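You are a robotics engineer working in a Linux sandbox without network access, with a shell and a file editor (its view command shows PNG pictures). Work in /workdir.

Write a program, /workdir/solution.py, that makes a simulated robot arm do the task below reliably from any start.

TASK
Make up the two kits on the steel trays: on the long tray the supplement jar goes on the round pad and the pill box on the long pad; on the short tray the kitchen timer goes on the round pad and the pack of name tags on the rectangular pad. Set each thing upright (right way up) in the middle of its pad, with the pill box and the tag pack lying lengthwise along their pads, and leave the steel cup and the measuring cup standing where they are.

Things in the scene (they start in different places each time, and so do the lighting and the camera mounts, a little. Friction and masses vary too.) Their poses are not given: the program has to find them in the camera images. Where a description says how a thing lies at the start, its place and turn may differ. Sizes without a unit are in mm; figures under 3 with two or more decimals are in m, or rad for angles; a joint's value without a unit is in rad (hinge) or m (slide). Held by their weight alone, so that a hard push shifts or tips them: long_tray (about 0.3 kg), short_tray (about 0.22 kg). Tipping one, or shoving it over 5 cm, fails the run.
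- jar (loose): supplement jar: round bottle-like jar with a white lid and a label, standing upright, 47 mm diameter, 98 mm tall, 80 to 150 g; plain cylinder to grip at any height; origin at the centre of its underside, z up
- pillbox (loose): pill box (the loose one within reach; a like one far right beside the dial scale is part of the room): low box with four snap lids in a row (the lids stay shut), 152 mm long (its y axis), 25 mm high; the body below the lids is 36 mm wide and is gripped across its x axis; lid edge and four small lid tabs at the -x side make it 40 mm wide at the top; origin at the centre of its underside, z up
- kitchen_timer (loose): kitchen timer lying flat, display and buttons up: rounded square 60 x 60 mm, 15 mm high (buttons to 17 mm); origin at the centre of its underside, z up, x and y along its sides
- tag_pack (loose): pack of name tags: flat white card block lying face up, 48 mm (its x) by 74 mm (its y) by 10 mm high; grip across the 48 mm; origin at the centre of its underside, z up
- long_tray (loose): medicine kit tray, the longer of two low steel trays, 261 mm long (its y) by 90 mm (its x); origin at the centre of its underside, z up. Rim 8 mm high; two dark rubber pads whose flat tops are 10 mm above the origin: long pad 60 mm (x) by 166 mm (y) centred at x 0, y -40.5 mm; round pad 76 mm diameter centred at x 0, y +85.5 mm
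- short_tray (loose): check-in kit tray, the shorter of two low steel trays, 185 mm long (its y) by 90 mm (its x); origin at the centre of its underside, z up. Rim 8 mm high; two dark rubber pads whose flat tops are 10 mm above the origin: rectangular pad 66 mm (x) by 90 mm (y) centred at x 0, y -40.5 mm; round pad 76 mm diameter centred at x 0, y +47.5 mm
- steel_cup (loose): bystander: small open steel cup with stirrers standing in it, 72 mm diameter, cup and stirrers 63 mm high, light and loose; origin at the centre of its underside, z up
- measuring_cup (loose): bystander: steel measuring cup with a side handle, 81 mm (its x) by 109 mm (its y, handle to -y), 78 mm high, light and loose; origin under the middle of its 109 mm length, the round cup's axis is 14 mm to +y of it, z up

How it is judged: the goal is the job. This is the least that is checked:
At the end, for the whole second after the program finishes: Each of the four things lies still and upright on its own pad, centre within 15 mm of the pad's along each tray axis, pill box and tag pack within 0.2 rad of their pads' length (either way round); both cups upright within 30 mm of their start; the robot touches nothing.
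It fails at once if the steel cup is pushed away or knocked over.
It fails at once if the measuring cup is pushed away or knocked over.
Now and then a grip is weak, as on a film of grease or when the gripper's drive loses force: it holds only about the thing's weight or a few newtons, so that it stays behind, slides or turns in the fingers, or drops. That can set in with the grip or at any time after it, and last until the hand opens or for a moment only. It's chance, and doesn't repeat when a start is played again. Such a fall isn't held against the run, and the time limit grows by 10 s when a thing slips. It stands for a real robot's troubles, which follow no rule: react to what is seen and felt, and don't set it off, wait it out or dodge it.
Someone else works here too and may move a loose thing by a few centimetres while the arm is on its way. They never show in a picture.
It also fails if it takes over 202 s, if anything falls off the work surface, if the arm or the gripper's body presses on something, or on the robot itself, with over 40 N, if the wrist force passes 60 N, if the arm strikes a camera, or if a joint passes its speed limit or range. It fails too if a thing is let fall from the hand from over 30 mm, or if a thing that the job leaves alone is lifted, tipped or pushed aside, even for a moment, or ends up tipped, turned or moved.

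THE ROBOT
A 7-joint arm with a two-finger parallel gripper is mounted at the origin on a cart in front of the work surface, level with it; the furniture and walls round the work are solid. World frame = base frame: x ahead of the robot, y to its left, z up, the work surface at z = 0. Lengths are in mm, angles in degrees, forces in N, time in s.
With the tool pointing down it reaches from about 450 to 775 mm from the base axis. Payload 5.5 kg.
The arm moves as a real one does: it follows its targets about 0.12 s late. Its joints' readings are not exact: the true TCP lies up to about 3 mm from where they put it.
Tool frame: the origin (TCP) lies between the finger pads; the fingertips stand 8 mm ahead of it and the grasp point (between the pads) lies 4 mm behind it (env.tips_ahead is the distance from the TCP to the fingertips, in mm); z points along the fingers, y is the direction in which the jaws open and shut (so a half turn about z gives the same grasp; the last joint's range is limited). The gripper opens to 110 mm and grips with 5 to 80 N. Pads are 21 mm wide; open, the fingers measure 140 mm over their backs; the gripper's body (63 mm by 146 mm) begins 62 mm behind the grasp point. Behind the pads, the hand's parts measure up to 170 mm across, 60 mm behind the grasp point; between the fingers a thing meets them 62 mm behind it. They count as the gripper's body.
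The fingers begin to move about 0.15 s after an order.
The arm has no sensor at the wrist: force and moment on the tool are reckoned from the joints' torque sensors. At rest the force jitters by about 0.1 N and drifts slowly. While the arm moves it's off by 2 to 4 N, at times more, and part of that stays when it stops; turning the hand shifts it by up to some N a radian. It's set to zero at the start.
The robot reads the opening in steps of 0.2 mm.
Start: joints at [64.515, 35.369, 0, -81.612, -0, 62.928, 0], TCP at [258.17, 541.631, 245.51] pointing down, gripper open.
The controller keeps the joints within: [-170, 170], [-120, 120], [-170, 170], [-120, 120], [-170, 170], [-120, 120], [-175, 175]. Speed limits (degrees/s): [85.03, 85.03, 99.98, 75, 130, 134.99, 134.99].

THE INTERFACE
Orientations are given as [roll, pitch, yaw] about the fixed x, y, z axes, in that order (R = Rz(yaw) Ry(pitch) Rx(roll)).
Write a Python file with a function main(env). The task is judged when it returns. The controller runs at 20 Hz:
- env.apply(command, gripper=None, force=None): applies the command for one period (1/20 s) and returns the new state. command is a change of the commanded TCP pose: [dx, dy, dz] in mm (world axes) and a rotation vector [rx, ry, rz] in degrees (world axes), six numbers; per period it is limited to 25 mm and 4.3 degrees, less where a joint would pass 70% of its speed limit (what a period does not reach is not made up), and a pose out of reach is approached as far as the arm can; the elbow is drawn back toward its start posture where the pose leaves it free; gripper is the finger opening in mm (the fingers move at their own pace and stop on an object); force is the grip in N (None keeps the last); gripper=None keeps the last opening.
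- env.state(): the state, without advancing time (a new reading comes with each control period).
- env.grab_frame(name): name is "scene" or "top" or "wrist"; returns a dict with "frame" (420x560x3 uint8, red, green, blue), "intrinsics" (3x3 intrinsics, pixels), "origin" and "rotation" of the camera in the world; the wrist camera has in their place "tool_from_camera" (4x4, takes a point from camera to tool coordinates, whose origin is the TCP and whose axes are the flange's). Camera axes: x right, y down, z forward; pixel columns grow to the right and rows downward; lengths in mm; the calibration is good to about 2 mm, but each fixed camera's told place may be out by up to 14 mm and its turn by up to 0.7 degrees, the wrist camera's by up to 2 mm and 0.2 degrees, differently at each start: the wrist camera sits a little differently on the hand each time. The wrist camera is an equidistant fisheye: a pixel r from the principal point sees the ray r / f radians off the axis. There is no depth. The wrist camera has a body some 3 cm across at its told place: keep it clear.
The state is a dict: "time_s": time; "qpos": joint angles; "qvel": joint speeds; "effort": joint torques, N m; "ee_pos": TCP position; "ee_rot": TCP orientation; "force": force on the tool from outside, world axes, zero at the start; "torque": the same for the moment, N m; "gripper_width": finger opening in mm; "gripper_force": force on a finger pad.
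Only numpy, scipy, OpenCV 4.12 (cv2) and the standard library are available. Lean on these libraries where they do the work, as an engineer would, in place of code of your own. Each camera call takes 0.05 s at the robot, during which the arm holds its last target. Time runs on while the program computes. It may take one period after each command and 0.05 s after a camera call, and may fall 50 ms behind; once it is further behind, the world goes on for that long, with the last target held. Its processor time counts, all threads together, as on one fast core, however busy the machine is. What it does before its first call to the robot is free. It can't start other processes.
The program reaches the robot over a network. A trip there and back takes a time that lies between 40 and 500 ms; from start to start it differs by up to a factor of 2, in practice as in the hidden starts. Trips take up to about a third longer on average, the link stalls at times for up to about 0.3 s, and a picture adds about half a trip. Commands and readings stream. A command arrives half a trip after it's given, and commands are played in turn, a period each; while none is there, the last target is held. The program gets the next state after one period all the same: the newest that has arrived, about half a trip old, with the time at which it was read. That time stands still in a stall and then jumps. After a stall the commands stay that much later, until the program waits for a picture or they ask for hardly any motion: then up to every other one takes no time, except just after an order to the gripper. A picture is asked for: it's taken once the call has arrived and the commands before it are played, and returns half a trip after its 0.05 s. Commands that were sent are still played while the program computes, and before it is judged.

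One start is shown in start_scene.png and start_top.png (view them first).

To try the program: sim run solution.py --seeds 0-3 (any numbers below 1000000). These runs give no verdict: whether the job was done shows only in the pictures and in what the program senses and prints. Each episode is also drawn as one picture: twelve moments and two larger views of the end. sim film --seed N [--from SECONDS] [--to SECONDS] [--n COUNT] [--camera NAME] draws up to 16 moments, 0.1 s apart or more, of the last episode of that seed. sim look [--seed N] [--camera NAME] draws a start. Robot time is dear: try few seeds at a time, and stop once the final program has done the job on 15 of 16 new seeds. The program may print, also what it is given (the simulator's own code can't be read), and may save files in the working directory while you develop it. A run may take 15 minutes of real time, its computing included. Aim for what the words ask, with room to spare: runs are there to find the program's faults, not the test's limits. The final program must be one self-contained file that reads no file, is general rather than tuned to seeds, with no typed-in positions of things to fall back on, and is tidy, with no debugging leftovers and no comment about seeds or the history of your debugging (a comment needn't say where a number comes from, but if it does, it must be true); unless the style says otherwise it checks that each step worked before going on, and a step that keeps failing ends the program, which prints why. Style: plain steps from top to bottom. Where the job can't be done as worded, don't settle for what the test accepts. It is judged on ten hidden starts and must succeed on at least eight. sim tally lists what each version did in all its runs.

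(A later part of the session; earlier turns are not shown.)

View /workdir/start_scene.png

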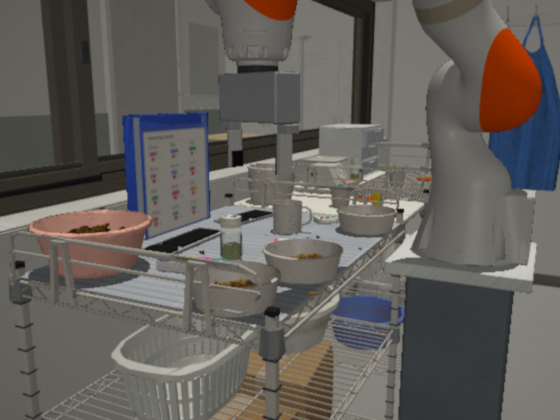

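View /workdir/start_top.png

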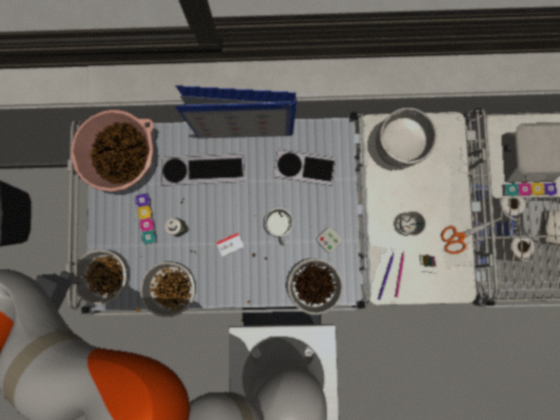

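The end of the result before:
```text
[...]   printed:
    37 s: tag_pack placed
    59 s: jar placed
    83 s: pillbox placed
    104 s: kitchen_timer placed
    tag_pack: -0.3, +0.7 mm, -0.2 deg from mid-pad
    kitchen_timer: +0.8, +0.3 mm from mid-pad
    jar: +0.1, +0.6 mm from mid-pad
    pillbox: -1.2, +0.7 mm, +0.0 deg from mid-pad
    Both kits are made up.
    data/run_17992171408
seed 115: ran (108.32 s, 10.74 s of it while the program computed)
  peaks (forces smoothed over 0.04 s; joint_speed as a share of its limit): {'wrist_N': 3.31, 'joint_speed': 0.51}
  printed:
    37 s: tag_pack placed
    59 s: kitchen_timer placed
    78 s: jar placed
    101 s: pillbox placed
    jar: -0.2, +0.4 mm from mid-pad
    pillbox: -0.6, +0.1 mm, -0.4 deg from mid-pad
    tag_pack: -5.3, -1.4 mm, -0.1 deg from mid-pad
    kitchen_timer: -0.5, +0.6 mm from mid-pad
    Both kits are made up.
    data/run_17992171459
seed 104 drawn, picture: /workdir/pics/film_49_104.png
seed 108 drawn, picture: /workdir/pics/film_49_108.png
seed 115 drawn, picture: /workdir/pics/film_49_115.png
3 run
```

```bash
cd /workdir && awk 'length>120{print FILENAME": "FNR}' solution.py; diff v_eval1.py solution.py; md5sum solution.py; sim run solution.py --seeds 200-203; sim run solution.py --seeds 204-207
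```

View /workdir/pics/film_49_115.png

```text
51a52,55
> def bearing(poses):
>     return np.degrees(np.arctan2(poses[:, 1], poses[:, 0]))
> 
> 
189c193
<     symmetry: float         # it lies on its pad alike after each turn of so many degrees
---
>     turn_step: float        # it may lie on its pad at each turn of so many degrees
195c199
<         return self.symmetry == 180
---
>         return self.turn_step == 180
200c204
<     "kitchen_timer": Job("short_tray", 47.5, 90, dict.fromkeys(range(0, 360, 90), 60), (4, 7), (0, 9, 16, 22)),
---
>     "kitchen_timer": Job("short_tray", 47.5, 30, dict.fromkeys(range(0, 360, 90), 60), (4, 7), (0, 9, 16, 22)),
482a487,488
> # The forearm's fork, to the right of the wrist. It turns with the arm (x outward from the base), not the hand.
> FORK = prism([(62, -52), (57, -65), (52, -77), (44, -86), (28, -97), (0, -102)], 230)
493c499
<     wrist = np.vstack([prism(disc(0, 0, 55, 12), 150), prism(disc(0, 0, 72, 24), 195)])
---
>     wrist = np.vstack([prism(disc(0, 0, radius, 24), z) for radius, z in ((62, 150), (72, 215))])
523,524c529,532
<     """Sideways and upward gaps, each indexed by pose, point of the shape and obstacle."""
<     points = np.float32(to_world(np.asarray(poses)[:, None], shape))[..., None]
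---
>     """Sideways and upward gaps, each indexed by pose, point (of the shape or the fork) and obstacle."""
>     poses = np.asarray(poses)
>     arm_poses = np.c_[poses[:, :3], bearing(poses)]
>     points = np.float32(np.hstack([to_world(poses[:, None], shape), to_world(arm_poses[:, None], FORK)]))[..., None]
555,556c563
<     bearing = np.degrees(np.arctan2(poses[:, 1], poses[:, 0]))
<     poses[:, 3] = bearing + (poses[:, 3] - bearing) % 360
---
>     poses[:, 3] = bearing(poses) + (poses[:, 3] - bearing(poses)) % 360
566a574,585
> def cost_at_pad(scene, name, turn, offsets):
>     """For a grip at each offset from the thing's middle: a cost for having to set it down off mid-pad."""
>     def cost(offset):
>         job = JOBS[name]
>         hand = compose(np.array([0, 0, 0, turn]), [offset, 0, job.tip_heights[0] + TIPS, 0])
>         grasp = Grasp(name, hand, relative(hand, np.zeros(4)), job.grips[turn], job.grips[turn], 0)
>         _, room, shift = plan_placing(scene, grasp)
>         return 2 * max(np.linalg.norm(shift) - 3.1, 0) + 6 * np.clip(4 - room, 0, 10)
> 
>     return np.array([cost(offset) for offset in offsets]) if cost(0) > 0 else np.zeros(len(offsets))
> 
> 
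568c587,590
<     """The roomy grip that is narrowest, most central and deepest; if `hand` is given, one turned like it."""
---
>     """The grip that is roomy, here and at the pad, and narrowest, most central and deepest.
> 
>     If `hand` is given, a grip turned like it is preferred.
>     """
576a599,600
>     turn_for_width = {width: turn for turn, width in job.grips.items()}
>     at_pad = {width: cost_at_pad(scene, name, turn, offsets) for width, turn in turn_for_width.items()}
581c605,607
<         cost += dislike + 0.6 * width + squeeze + (0 if hand is None else 0.3 * np.abs(poses[:, 3] - hand[3]))
---
>         cost += dislike + np.tile(at_pad[width], len(heights)) + 0.6 * width + squeeze
>         if hand is not None:
>             cost += 0.3 * np.abs(poses[:, 3] - hand[3])
592c618
<     turns = np.arange(0, 360, job.symmetry) + (grasp.held[3] - pad[3] if grasp.name == "jar" else 0)
---
>     turns = np.arange(0, 360, job.turn_step) + (grasp.held[3] - pad[3] if grasp.name == "jar" else 0)
c9851ee1f51548ff2b90e42bb0a7e9f7  solution.py
seed 200: ran (108.25 s, 8.18 s of it while the program computed)
  peaks (forces smoothed over 0.04 s; joint_speed as a share of its limit): {'wrist_N': 3.97, 'joint_speed': 0.5}
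  printed:
    37 s: kitchen_timer placed
    57 s: jar placed
    80 s: pillbox placed
    100 s: tag_pack placed
    tag_pack: +0.8, +0.2 mm, -0.2 deg from mid-pad
    kitchen_timer: +0.6, -0.5 mm from mid-pad
    jar: +1.7, +0.3 mm from mid-pad
    pillbox: +0.5, +0.5 mm, -0.1 deg from mid-pad
    Both kits are made up.
seed 201: ran (104.14 s, 8.72 s of it while the program computed)
  peaks (forces smoothed over 0.04 s; joint_speed as a share of its limit): {'wrist_N': 12.63, 'joint_speed': 0.5}
  printed:
    33 s: tag_pack placed
    54 s: kitchen_timer placed
    73 s: jar placed
    97 s: pillbox placed
    jar: +1.2, -0.1 mm from mid-pad
    pillbox: +1.9, +0.7 mm, +0.4 deg from mid-pad
    tag_pack: +1.6, -0.4 mm, -0.2 deg from mid-pad
    kitchen_timer: +0.8, -1.8 mm from mid-pad
    Both kits are made up.
seed 202: ran (104.7 s, 8.07 s of it while the program computed)
  peaks (forces smoothed over 0.04 s; joint_speed as a share of its limit): {'wrist_N': 3.9, 'joint_speed': 0.48}
  printed:
    32 s: tag_pack placed
    53 s: kitchen_timer placed
    72 s: jar placed
    97 s: pillbox placed
    jar: -1.6, -0.1 mm from mid-pad
    pillbox: +1.0, +0.3 mm, +0.5 deg from mid-pad
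    tag_pack: +0.3, +0.8 mm, -0.1 deg from mid-pad
    kitchen_timer: -0.9, +0.4 mm from mid-pad
    Both kits are made up.
seed 203: ran (122.11 s, 9.18 s of it while the program computed)
  peaks (forces smoothed over 0.04 s; joint_speed as a share of its limit): {'wrist_N': 4.29, 'joint_speed': 0.49}; upsets: ['pillbox was moved 23 mm at 59.8 s']
  printed:
    35 s: tag_pack placed
    57 s: jar placed
    80 s: pillbox placed
    91 s: kitchen_timer: it slipped out of the fingers
    115 s: kitchen_timer placed
    tag_pack: +0.2, +0.6 mm, +0.5 deg from mid-pad
    kitchen_timer: -0.4, +0.6 mm from mid-pad
    jar: +0.3, +0.0 mm from mid-pad
    pillbox: +0.5, -0.0 mm, -0.1 deg from mid-pad
    Both kits are made up.
seed 200 drawn, picture: /workdir/pics/film_53_200.png
seed 201 drawn, picture: /workdir/pics/film_53_201.png
seed 202 drawn, picture: /workdir/pics/film_53_202.png
seed 203 drawn, picture: /workdir/pics/film_53_203.png
4 run
seed 204: ran (123.4 s, 8.43 s of it while the program computed)
  peaks (forces smoothed over 0.04 s; joint_speed as a share of its limit): {'wrist_N': 4.24, 'joint_speed': 0.49}
  printed:
    37 s: tag_pack placed
    58 s: kitchen_timer placed
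    77 s: jar placed
    93 s: pillbox: the grip is weak
    116 s: pillbox placed
    jar: +0.6, -0.3 mm from mid-pad
    pillbox: +0.2, -0.5 mm, +0.3 deg from mid-pad
    tag_pack: -0.1, +0.2 mm, -0.3 deg from mid-pad
    kitchen_timer: +0.4, +0.1 mm from mid-pad
    Both kits are made up.
seed 205: ran (113.17 s, 8.43 s of it while the program computed)
  peaks (forces smoothed over 0.04 s; joint_speed as a share of its limit): {'wrist_N': 4.11, 'joint_speed': 0.49}; upsets: ['pillbox was moved 21 mm at 50.4 s']
  printed:
    23 s: tag_pack: it slipped out of the fingers
    42 s: tag_pack placed
    63 s: jar placed
    85 s: pillbox placed
    106 s: kitchen_timer placed
    tag_pack: +0.3, +0.8 mm, -0.1 deg from mid-pad
    kitchen_timer: +0.2, -1.3 mm from mid-pad
    jar: -0.3, -0.2 mm from mid-pad
    pillbox: +0.2, +0.7 mm, -0.6 deg from mid-pad
    Both kits are made up.
seed 206: ran (111.13 s, 9.56 s of it while the program computed)
  peaks (forces smoothed over 0.04 s; joint_speed as a share of its limit): {'wrist_N': 6.59, 'joint_speed': 0.48}; upsets: ['pillbox was moved 22 mm at 84.2 s']
  printed:
    22 s: tag_pack: it slipped out of the fingers
    42 s: tag_pack placed
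    64 s: kitchen_timer placed
    83 s: jar placed
    104 s: pillbox placed
    jar: +0.3, +0.8 mm from mid-pad
    pillbox: -1.7, +0.4 mm, -1.0 deg from mid-pad
    tag_pack: -1.0, +0.3 mm, -0.9 deg from mid-pad
    kitchen_timer: -0.8, +0.4 mm from mid-pad
    Both kits are made up.
seed 207: ran (109.33 s, 8.43 s of it while the program computed)
  peaks (forces smoothed over 0.04 s; joint_speed as a share of its limit): {'wrist_N': 13.44, 'joint_speed': 0.49}; upsets: ['pillbox was moved 16 mm at 59.2 s']
  printed:
    35 s: tag_pack placed
    57 s: kitchen_timer placed
    77 s: jar placed
    102 s: pillbox placed
    jar: -0.7, -0.5 mm from mid-pad
    pillbox: -2.2, -2.0 mm, -0.7 deg from mid-pad
    tag_pack: -0.7, +0.6 mm, -0.3 deg from mid-pad
    kitchen_timer: -0.3, +0.1 mm from mid-pad
    Both kits are made up.
seed 204 drawn, picture: /workdir/pics/film_57_204.png
seed 205 drawn, picture: /workdir/pics/film_57_205.png
seed 206 drawn, picture: /workdir/pics/film_57_206.png
seed 207 drawn, picture: /workdir/pics/film_57_207.png
4 run
```

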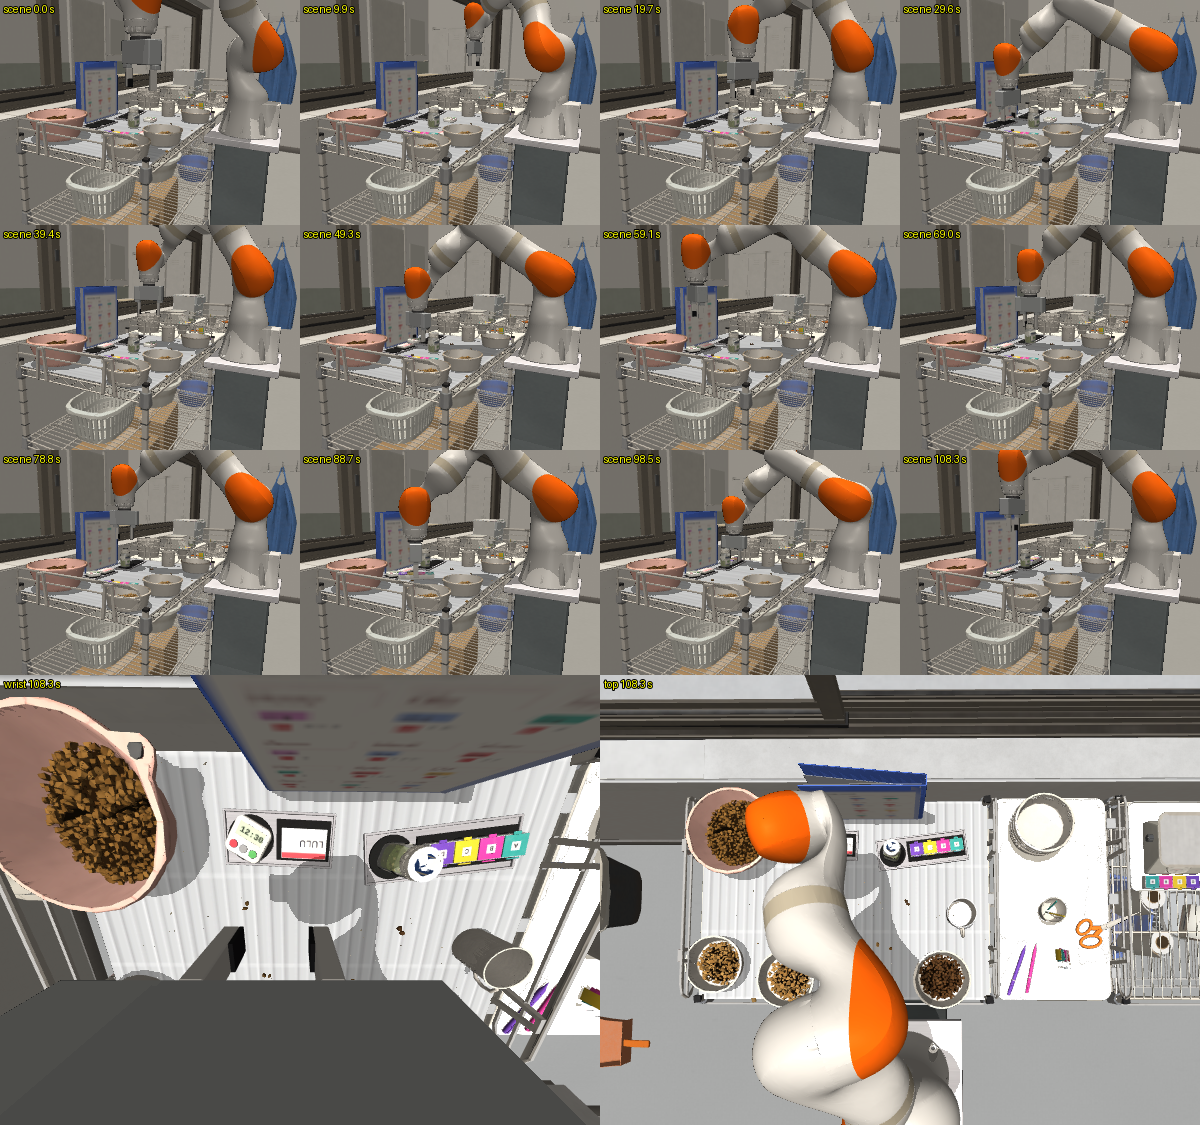

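```bash
cd /workdir && sim run solution.py --seeds 208-211; sim run solution.py --seeds 212-215
```

```text
seed 208: ran (102.51 s, 7.63 s of it while the program computed)
  peaks (forces smoothed over 0.04 s; joint_speed as a share of its limit): {'wrist_N': 3.02, 'joint_speed': 0.49}
  printed:
    35 s: tag_pack placed
    56 s: kitchen_timer placed
    74 s: jar placed
    95 s: pillbox placed
    jar: +1.3, -0.8 mm from mid-pad
    pillbox: +0.6, +0.3 mm, +0.4 deg from mid-pad
    tag_pack: +1.5, +1.8 mm, +0.1 deg from mid-pad
    kitchen_timer: -0.8, -1.2 mm from mid-pad
    Both kits are made up.
seed 209: ran (107.81 s, 8.24 s of it while the program computed)
  peaks (forces smoothed over 0.04 s; joint_speed as a share of its limit): {'wrist_N': 4.07, 'joint_speed': 0.52}
  printed:
    36 s: tag_pack placed
    58 s: kitchen_timer placed
    77 s: jar placed
    100 s: pillbox placed
    jar: -0.1, -0.2 mm from mid-pad
    pillbox: +0.8, +0.5 mm, +0.2 deg from mid-pad
    tag_pack: +0.9, +1.0 mm, +0.8 deg from mid-pad
    kitchen_timer: -0.8, -0.8 mm from mid-pad
    Both kits are made up.
seed 210: ran (103.8 s, 8.47 s of it while the program computed)
  peaks (forces smoothed over 0.04 s; joint_speed as a share of its limit): {'wrist_N': 4.17, 'joint_speed': 0.51}; upsets: ['pillbox was moved 23 mm at 56.9 s']
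  printed:
    34 s: tag_pack placed
    54 s: kitchen_timer placed
    72 s: jar placed
    97 s: pillbox placed
    jar: +0.3, -0.4 mm from mid-pad
    pillbox: -0.3, +0.3 mm, +0.2 deg from mid-pad
    tag_pack: +1.8, +0.3 mm, +1.3 deg from mid-pad
    kitchen_timer: +0.0, -0.2 mm from mid-pad
    Both kits are made up.
seed 211: ran (109.84 s, 8.28 s of it while the program computed)
  peaks (forces smoothed over 0.04 s; joint_speed as a share of its limit): {'wrist_N': 3.8, 'joint_speed': 0.49}; upsets: ['pillbox was moved 22 mm at 17.6 s']
  printed:
    37 s: tag_pack placed
    59 s: kitchen_timer placed
    78 s: jar placed
    103 s: pillbox placed
    jar: -0.5, -0.2 mm from mid-pad
    pillbox: -1.4, -0.3 mm, -0.3 deg from mid-pad
    tag_pack: -0.8, +1.0 mm, -1.0 deg from mid-pad
    kitchen_timer: -0.3, -0.8 mm from mid-pad
    Both kits are made up.
seed 208 drawn, picture: /workdir/pics/film_61_208.png
seed 209 drawn, picture: /workdir/pics/film_61_209.png
seed 210 drawn, picture: /workdir/pics/film_61_210.png
seed 211 drawn, picture: /workdir/pics/film_61_211.png
4 run
seed 212: ran (107.09 s, 7.95 s of it while the program computed)
  peaks (forces smoothed over 0.04 s; joint_speed as a share of its limit): {'wrist_N': 4.05, 'joint_speed': 0.52}
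  printed:
    36 s: kitchen_timer placed
    55 s: jar placed
    79 s: pillbox placed
    99 s: tag_pack placed
    tag_pack: +0.8, +2.2 mm, -0.6 deg from mid-pad
    kitchen_timer: +0.8, +0.2 mm from mid-pad
    jar: -0.6, +1.0 mm from mid-pad
    pillbox: +1.8, -0.2 mm, +0.0 deg from mid-pad
    Both kits are made up.
seed 213: ran (110.88 s, 8.14 s of it while the program computed)
  peaks (forces smoothed over 0.04 s; joint_speed as a share of its limit): {'wrist_N': 4.12, 'joint_speed': 0.5}
  printed:
    35 s: tag_pack placed
    58 s: kitchen_timer placed
    78 s: jar placed
    103 s: pillbox placed
    jar: -2.0, +0.0 mm from mid-pad
    pillbox: -0.1, +0.4 mm, -0.0 deg from mid-pad
    tag_pack: +1.2, +0.6 mm, +0.8 deg from mid-pad
    kitchen_timer: -0.2, -0.5 mm from mid-pad
    Both kits are made up.
seed 214: ran (101.48 s, 8.27 s of it while the program computed)
  peaks (forces smoothed over 0.04 s; joint_speed as a share of its limit): {'wrist_N': 4.26, 'joint_speed': 0.49}; upsets: ['pillbox was moved 24 mm at 73.4 s']
  printed:
    32 s: tag_pack placed
    53 s: kitchen_timer placed
    71 s: jar placed
    94 s: pillbox placed
    jar: +0.4, -0.0 mm from mid-pad
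    pillbox: +1.5, +0.5 mm, +0.5 deg from mid-pad
    tag_pack: +0.8, +0.3 mm, +0.4 deg from mid-pad
    kitchen_timer: -0.5, +0.4 mm from mid-pad
    Both kits are made up.
seed 215: ran (124.1 s, 9.48 s of it while the program computed)
  peaks (forces smoothed over 0.04 s; joint_speed as a share of its limit): {'wrist_N': 11.56, 'joint_speed': 0.49}; upsets: ['pillbox was moved 25 mm at 19.7 s']
  printed:
    35 s: tag_pack placed
    46 s: kitchen_timer: it slipped out of the fingers
    68 s: kitchen_timer placed
    88 s: jar placed
    116 s: pillbox placed
    jar: +1.0, -0.5 mm from mid-pad
    pillbox: -1.0, -0.5 mm, -1.0 deg from mid-pad
    tag_pack: +0.9, +0.8 mm, +0.4 deg from mid-pad
    kitchen_timer: -0.1, +0.9 mm from mid-pad
    Both kits are made up.
seed 212 drawn, picture: /workdir/pics/film_65_212.png
seed 213 drawn, picture: /workdir/pics/film_65_213.png
seed 214 drawn, picture: /workdir/pics/film_65_214.png
seed 215 drawn, picture: /workdir/pics/film_65_215.png
4 run
```

```bash
cd /workdir && python3 - <<'E'
import cv2,glob,numpy as np
T=[]
for s in range(200,216):
    im=cv2.imread(glob.glob(f'pics/film_*_{s}.png')[0])
    t=np.hstack([im[720:1000,0:600],im[750:1030,670:1110]]); T.append(cv2.putText(t.copy(),str(s),(5,270),0,.9,(0,255,255),2))
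for k in (0,1): cv2.imwrite(f'm{k}.png',np.vstack([np.hstack(T[8*k+j:8*k+j+2]) for j in range(0,8,2)]))
E
md5sum solution.py; sim tally | tail -25
```

View /workdir/m0.png

View /workdir/m1.png

```text
c9851ee1f51548ff2b90e42bb0a7e9f7  solution.py
versions 1-3: 3 runs
version 4, probe.py: 4 runs, on seeds 6,16,20,25; peak wrist force 5 N, highest fall 0 mm, largest shift of a thing to be left alone 0 mm
version 5, dbg.py: 1 runs, on seeds 11; peak wrist force 4 N, highest fall 0 mm, largest shift of a thing to be left alone 0 mm
version 6, dbg.py: 4 runs, on seeds 16,20,27,36; peak wrist force 21 N, highest fall 0 mm, largest shift of a thing to be left alone 0 mm
version 7, dbg.py: 4 runs, on seeds 7,26,32,36; peak wrist force 12 N, highest fall 0 mm, largest shift of a thing to be left alone 0 mm
version 8, dbg_drop.py: 3 runs, on seeds 40,42,49; peak wrist force 43 N, highest fall 17 mm, largest shift of a thing to be left alone 0 mm
version 9, dbg_drop.py: 3 runs, on seeds 40,42,57; peak wrist force 60 N, highest fall 16 mm, largest shift of a thing to be left alone 0 mm
version 10, dbg_drop.py: 3 runs, on seeds 40,42,57; peak wrist force 4 N, highest fall 7 mm, largest shift of a thing to be left alone 0 mm
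version 11, dbg_drop.py: 4 runs, on seeds 40,42,57,61; peak wrist force 4 N, highest fall 10 mm, largest shift of a thing to be left alone 0 mm
version 12, solution.py: 16 runs, on seeds 100-115; peak wrist force 13 N, highest fall 6 mm, largest shift of a thing to be left alone 0 mm
version 13, probe2.py: 1 runs, on seeds 115; peak wrist force 3 N, highest fall 0 mm, largest shift of a thing to be left alone 0 mm
version 14, dbg.py: 3 runs, on seeds 104,108,115; peak wrist force 4 N, highest fall 0 mm, largest shift of a thing to be left alone 0 mm
version 15, solution.py as it stands: 16 runs, on seeds 200-215; peak wrist force 13 N, highest fall 7 mm, largest shift of a thing to be left alone 0 mm
```

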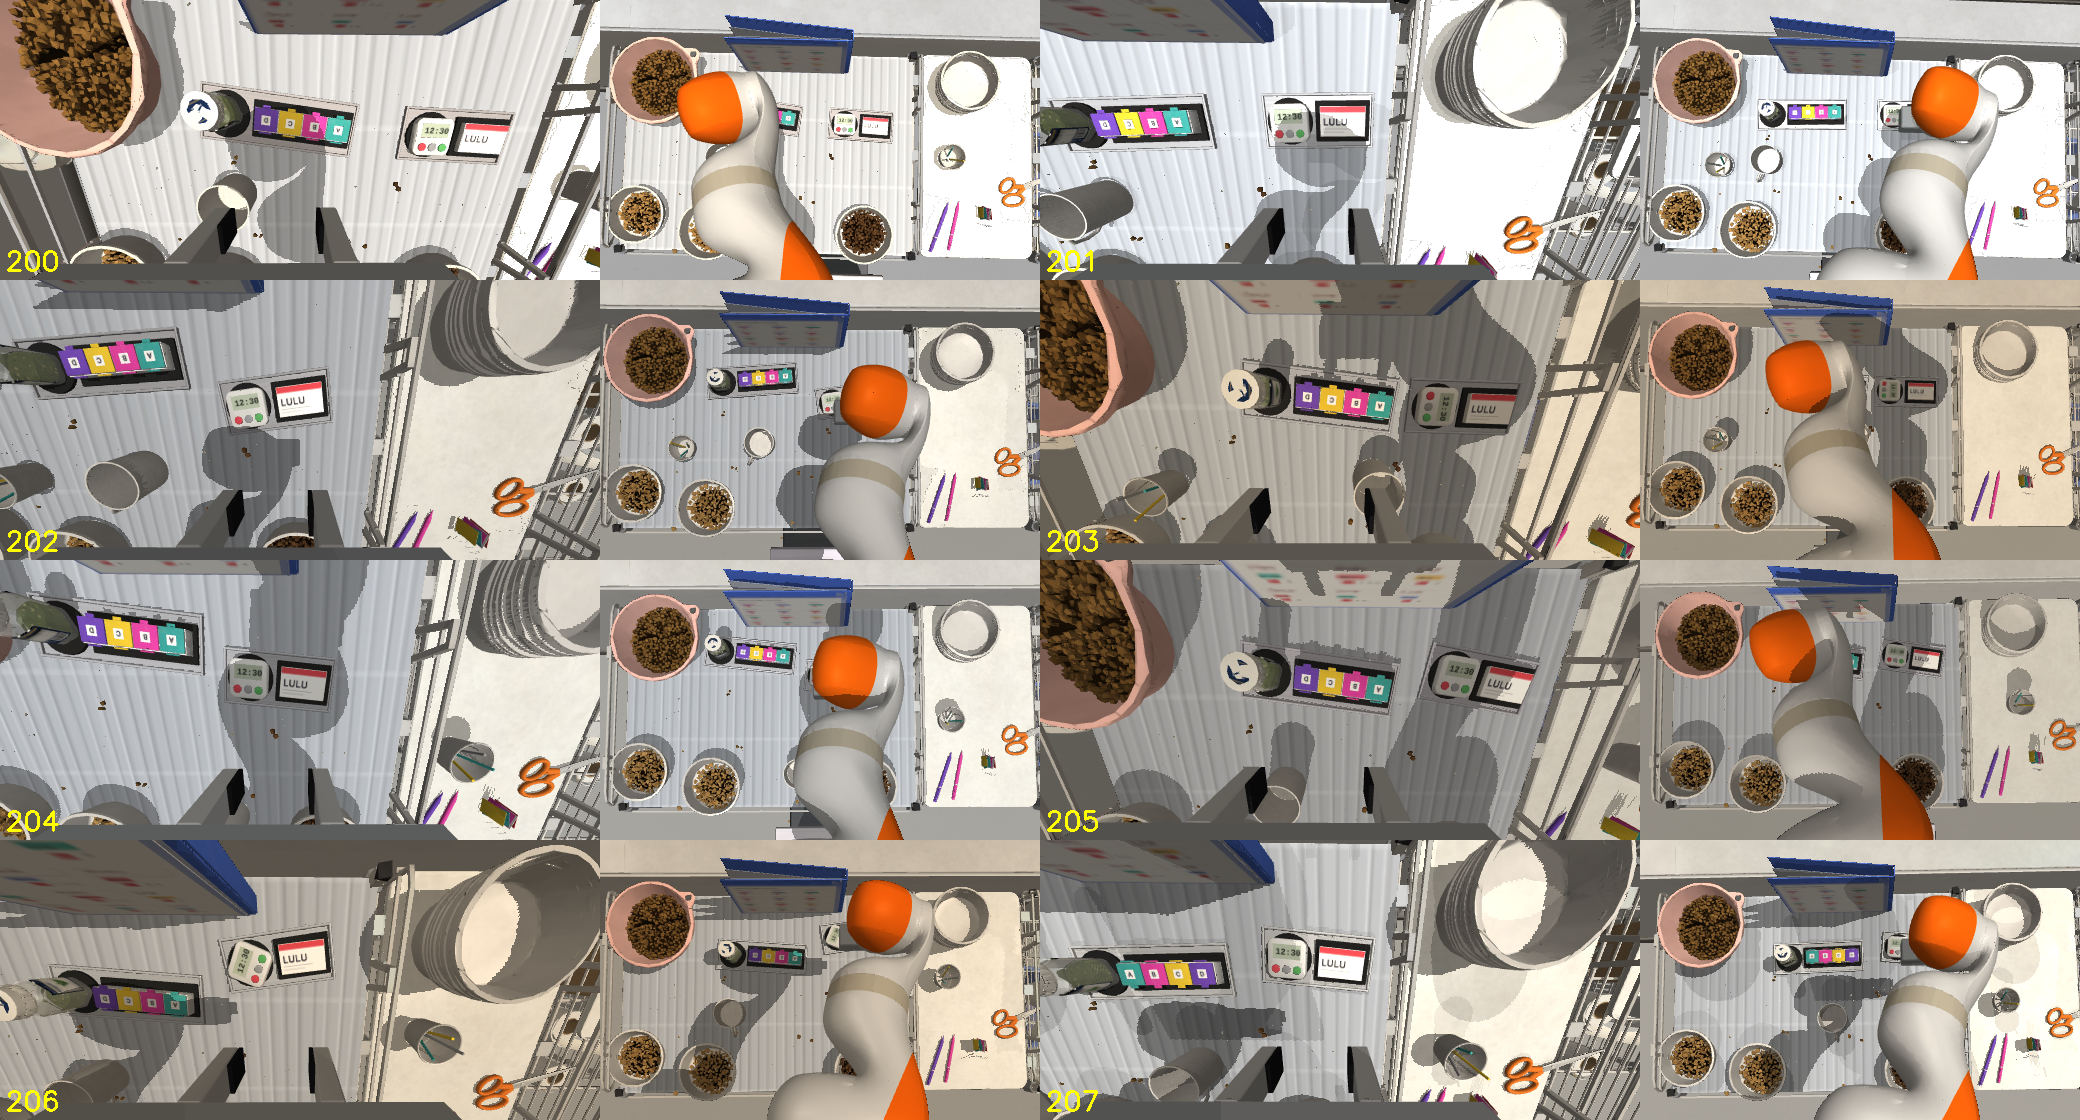

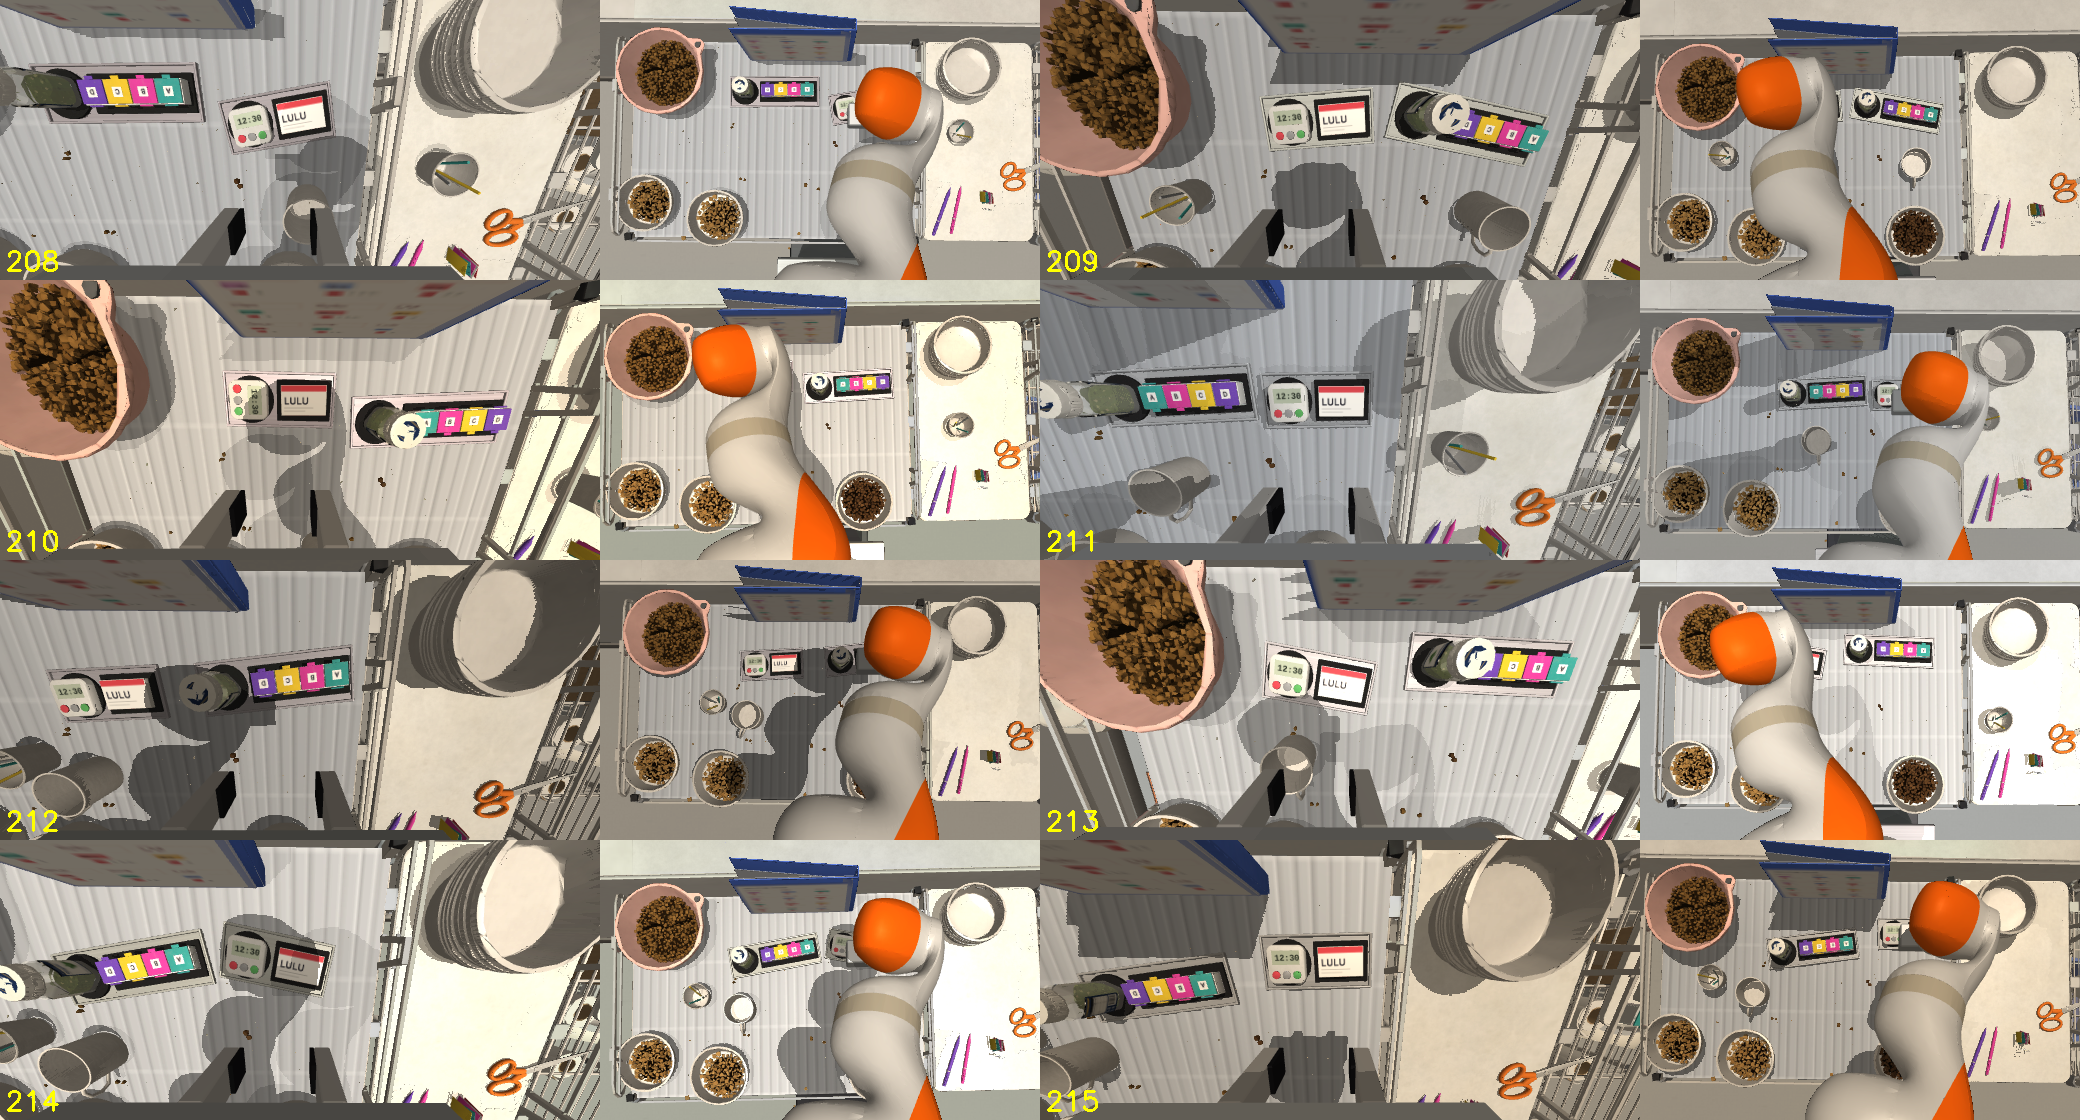

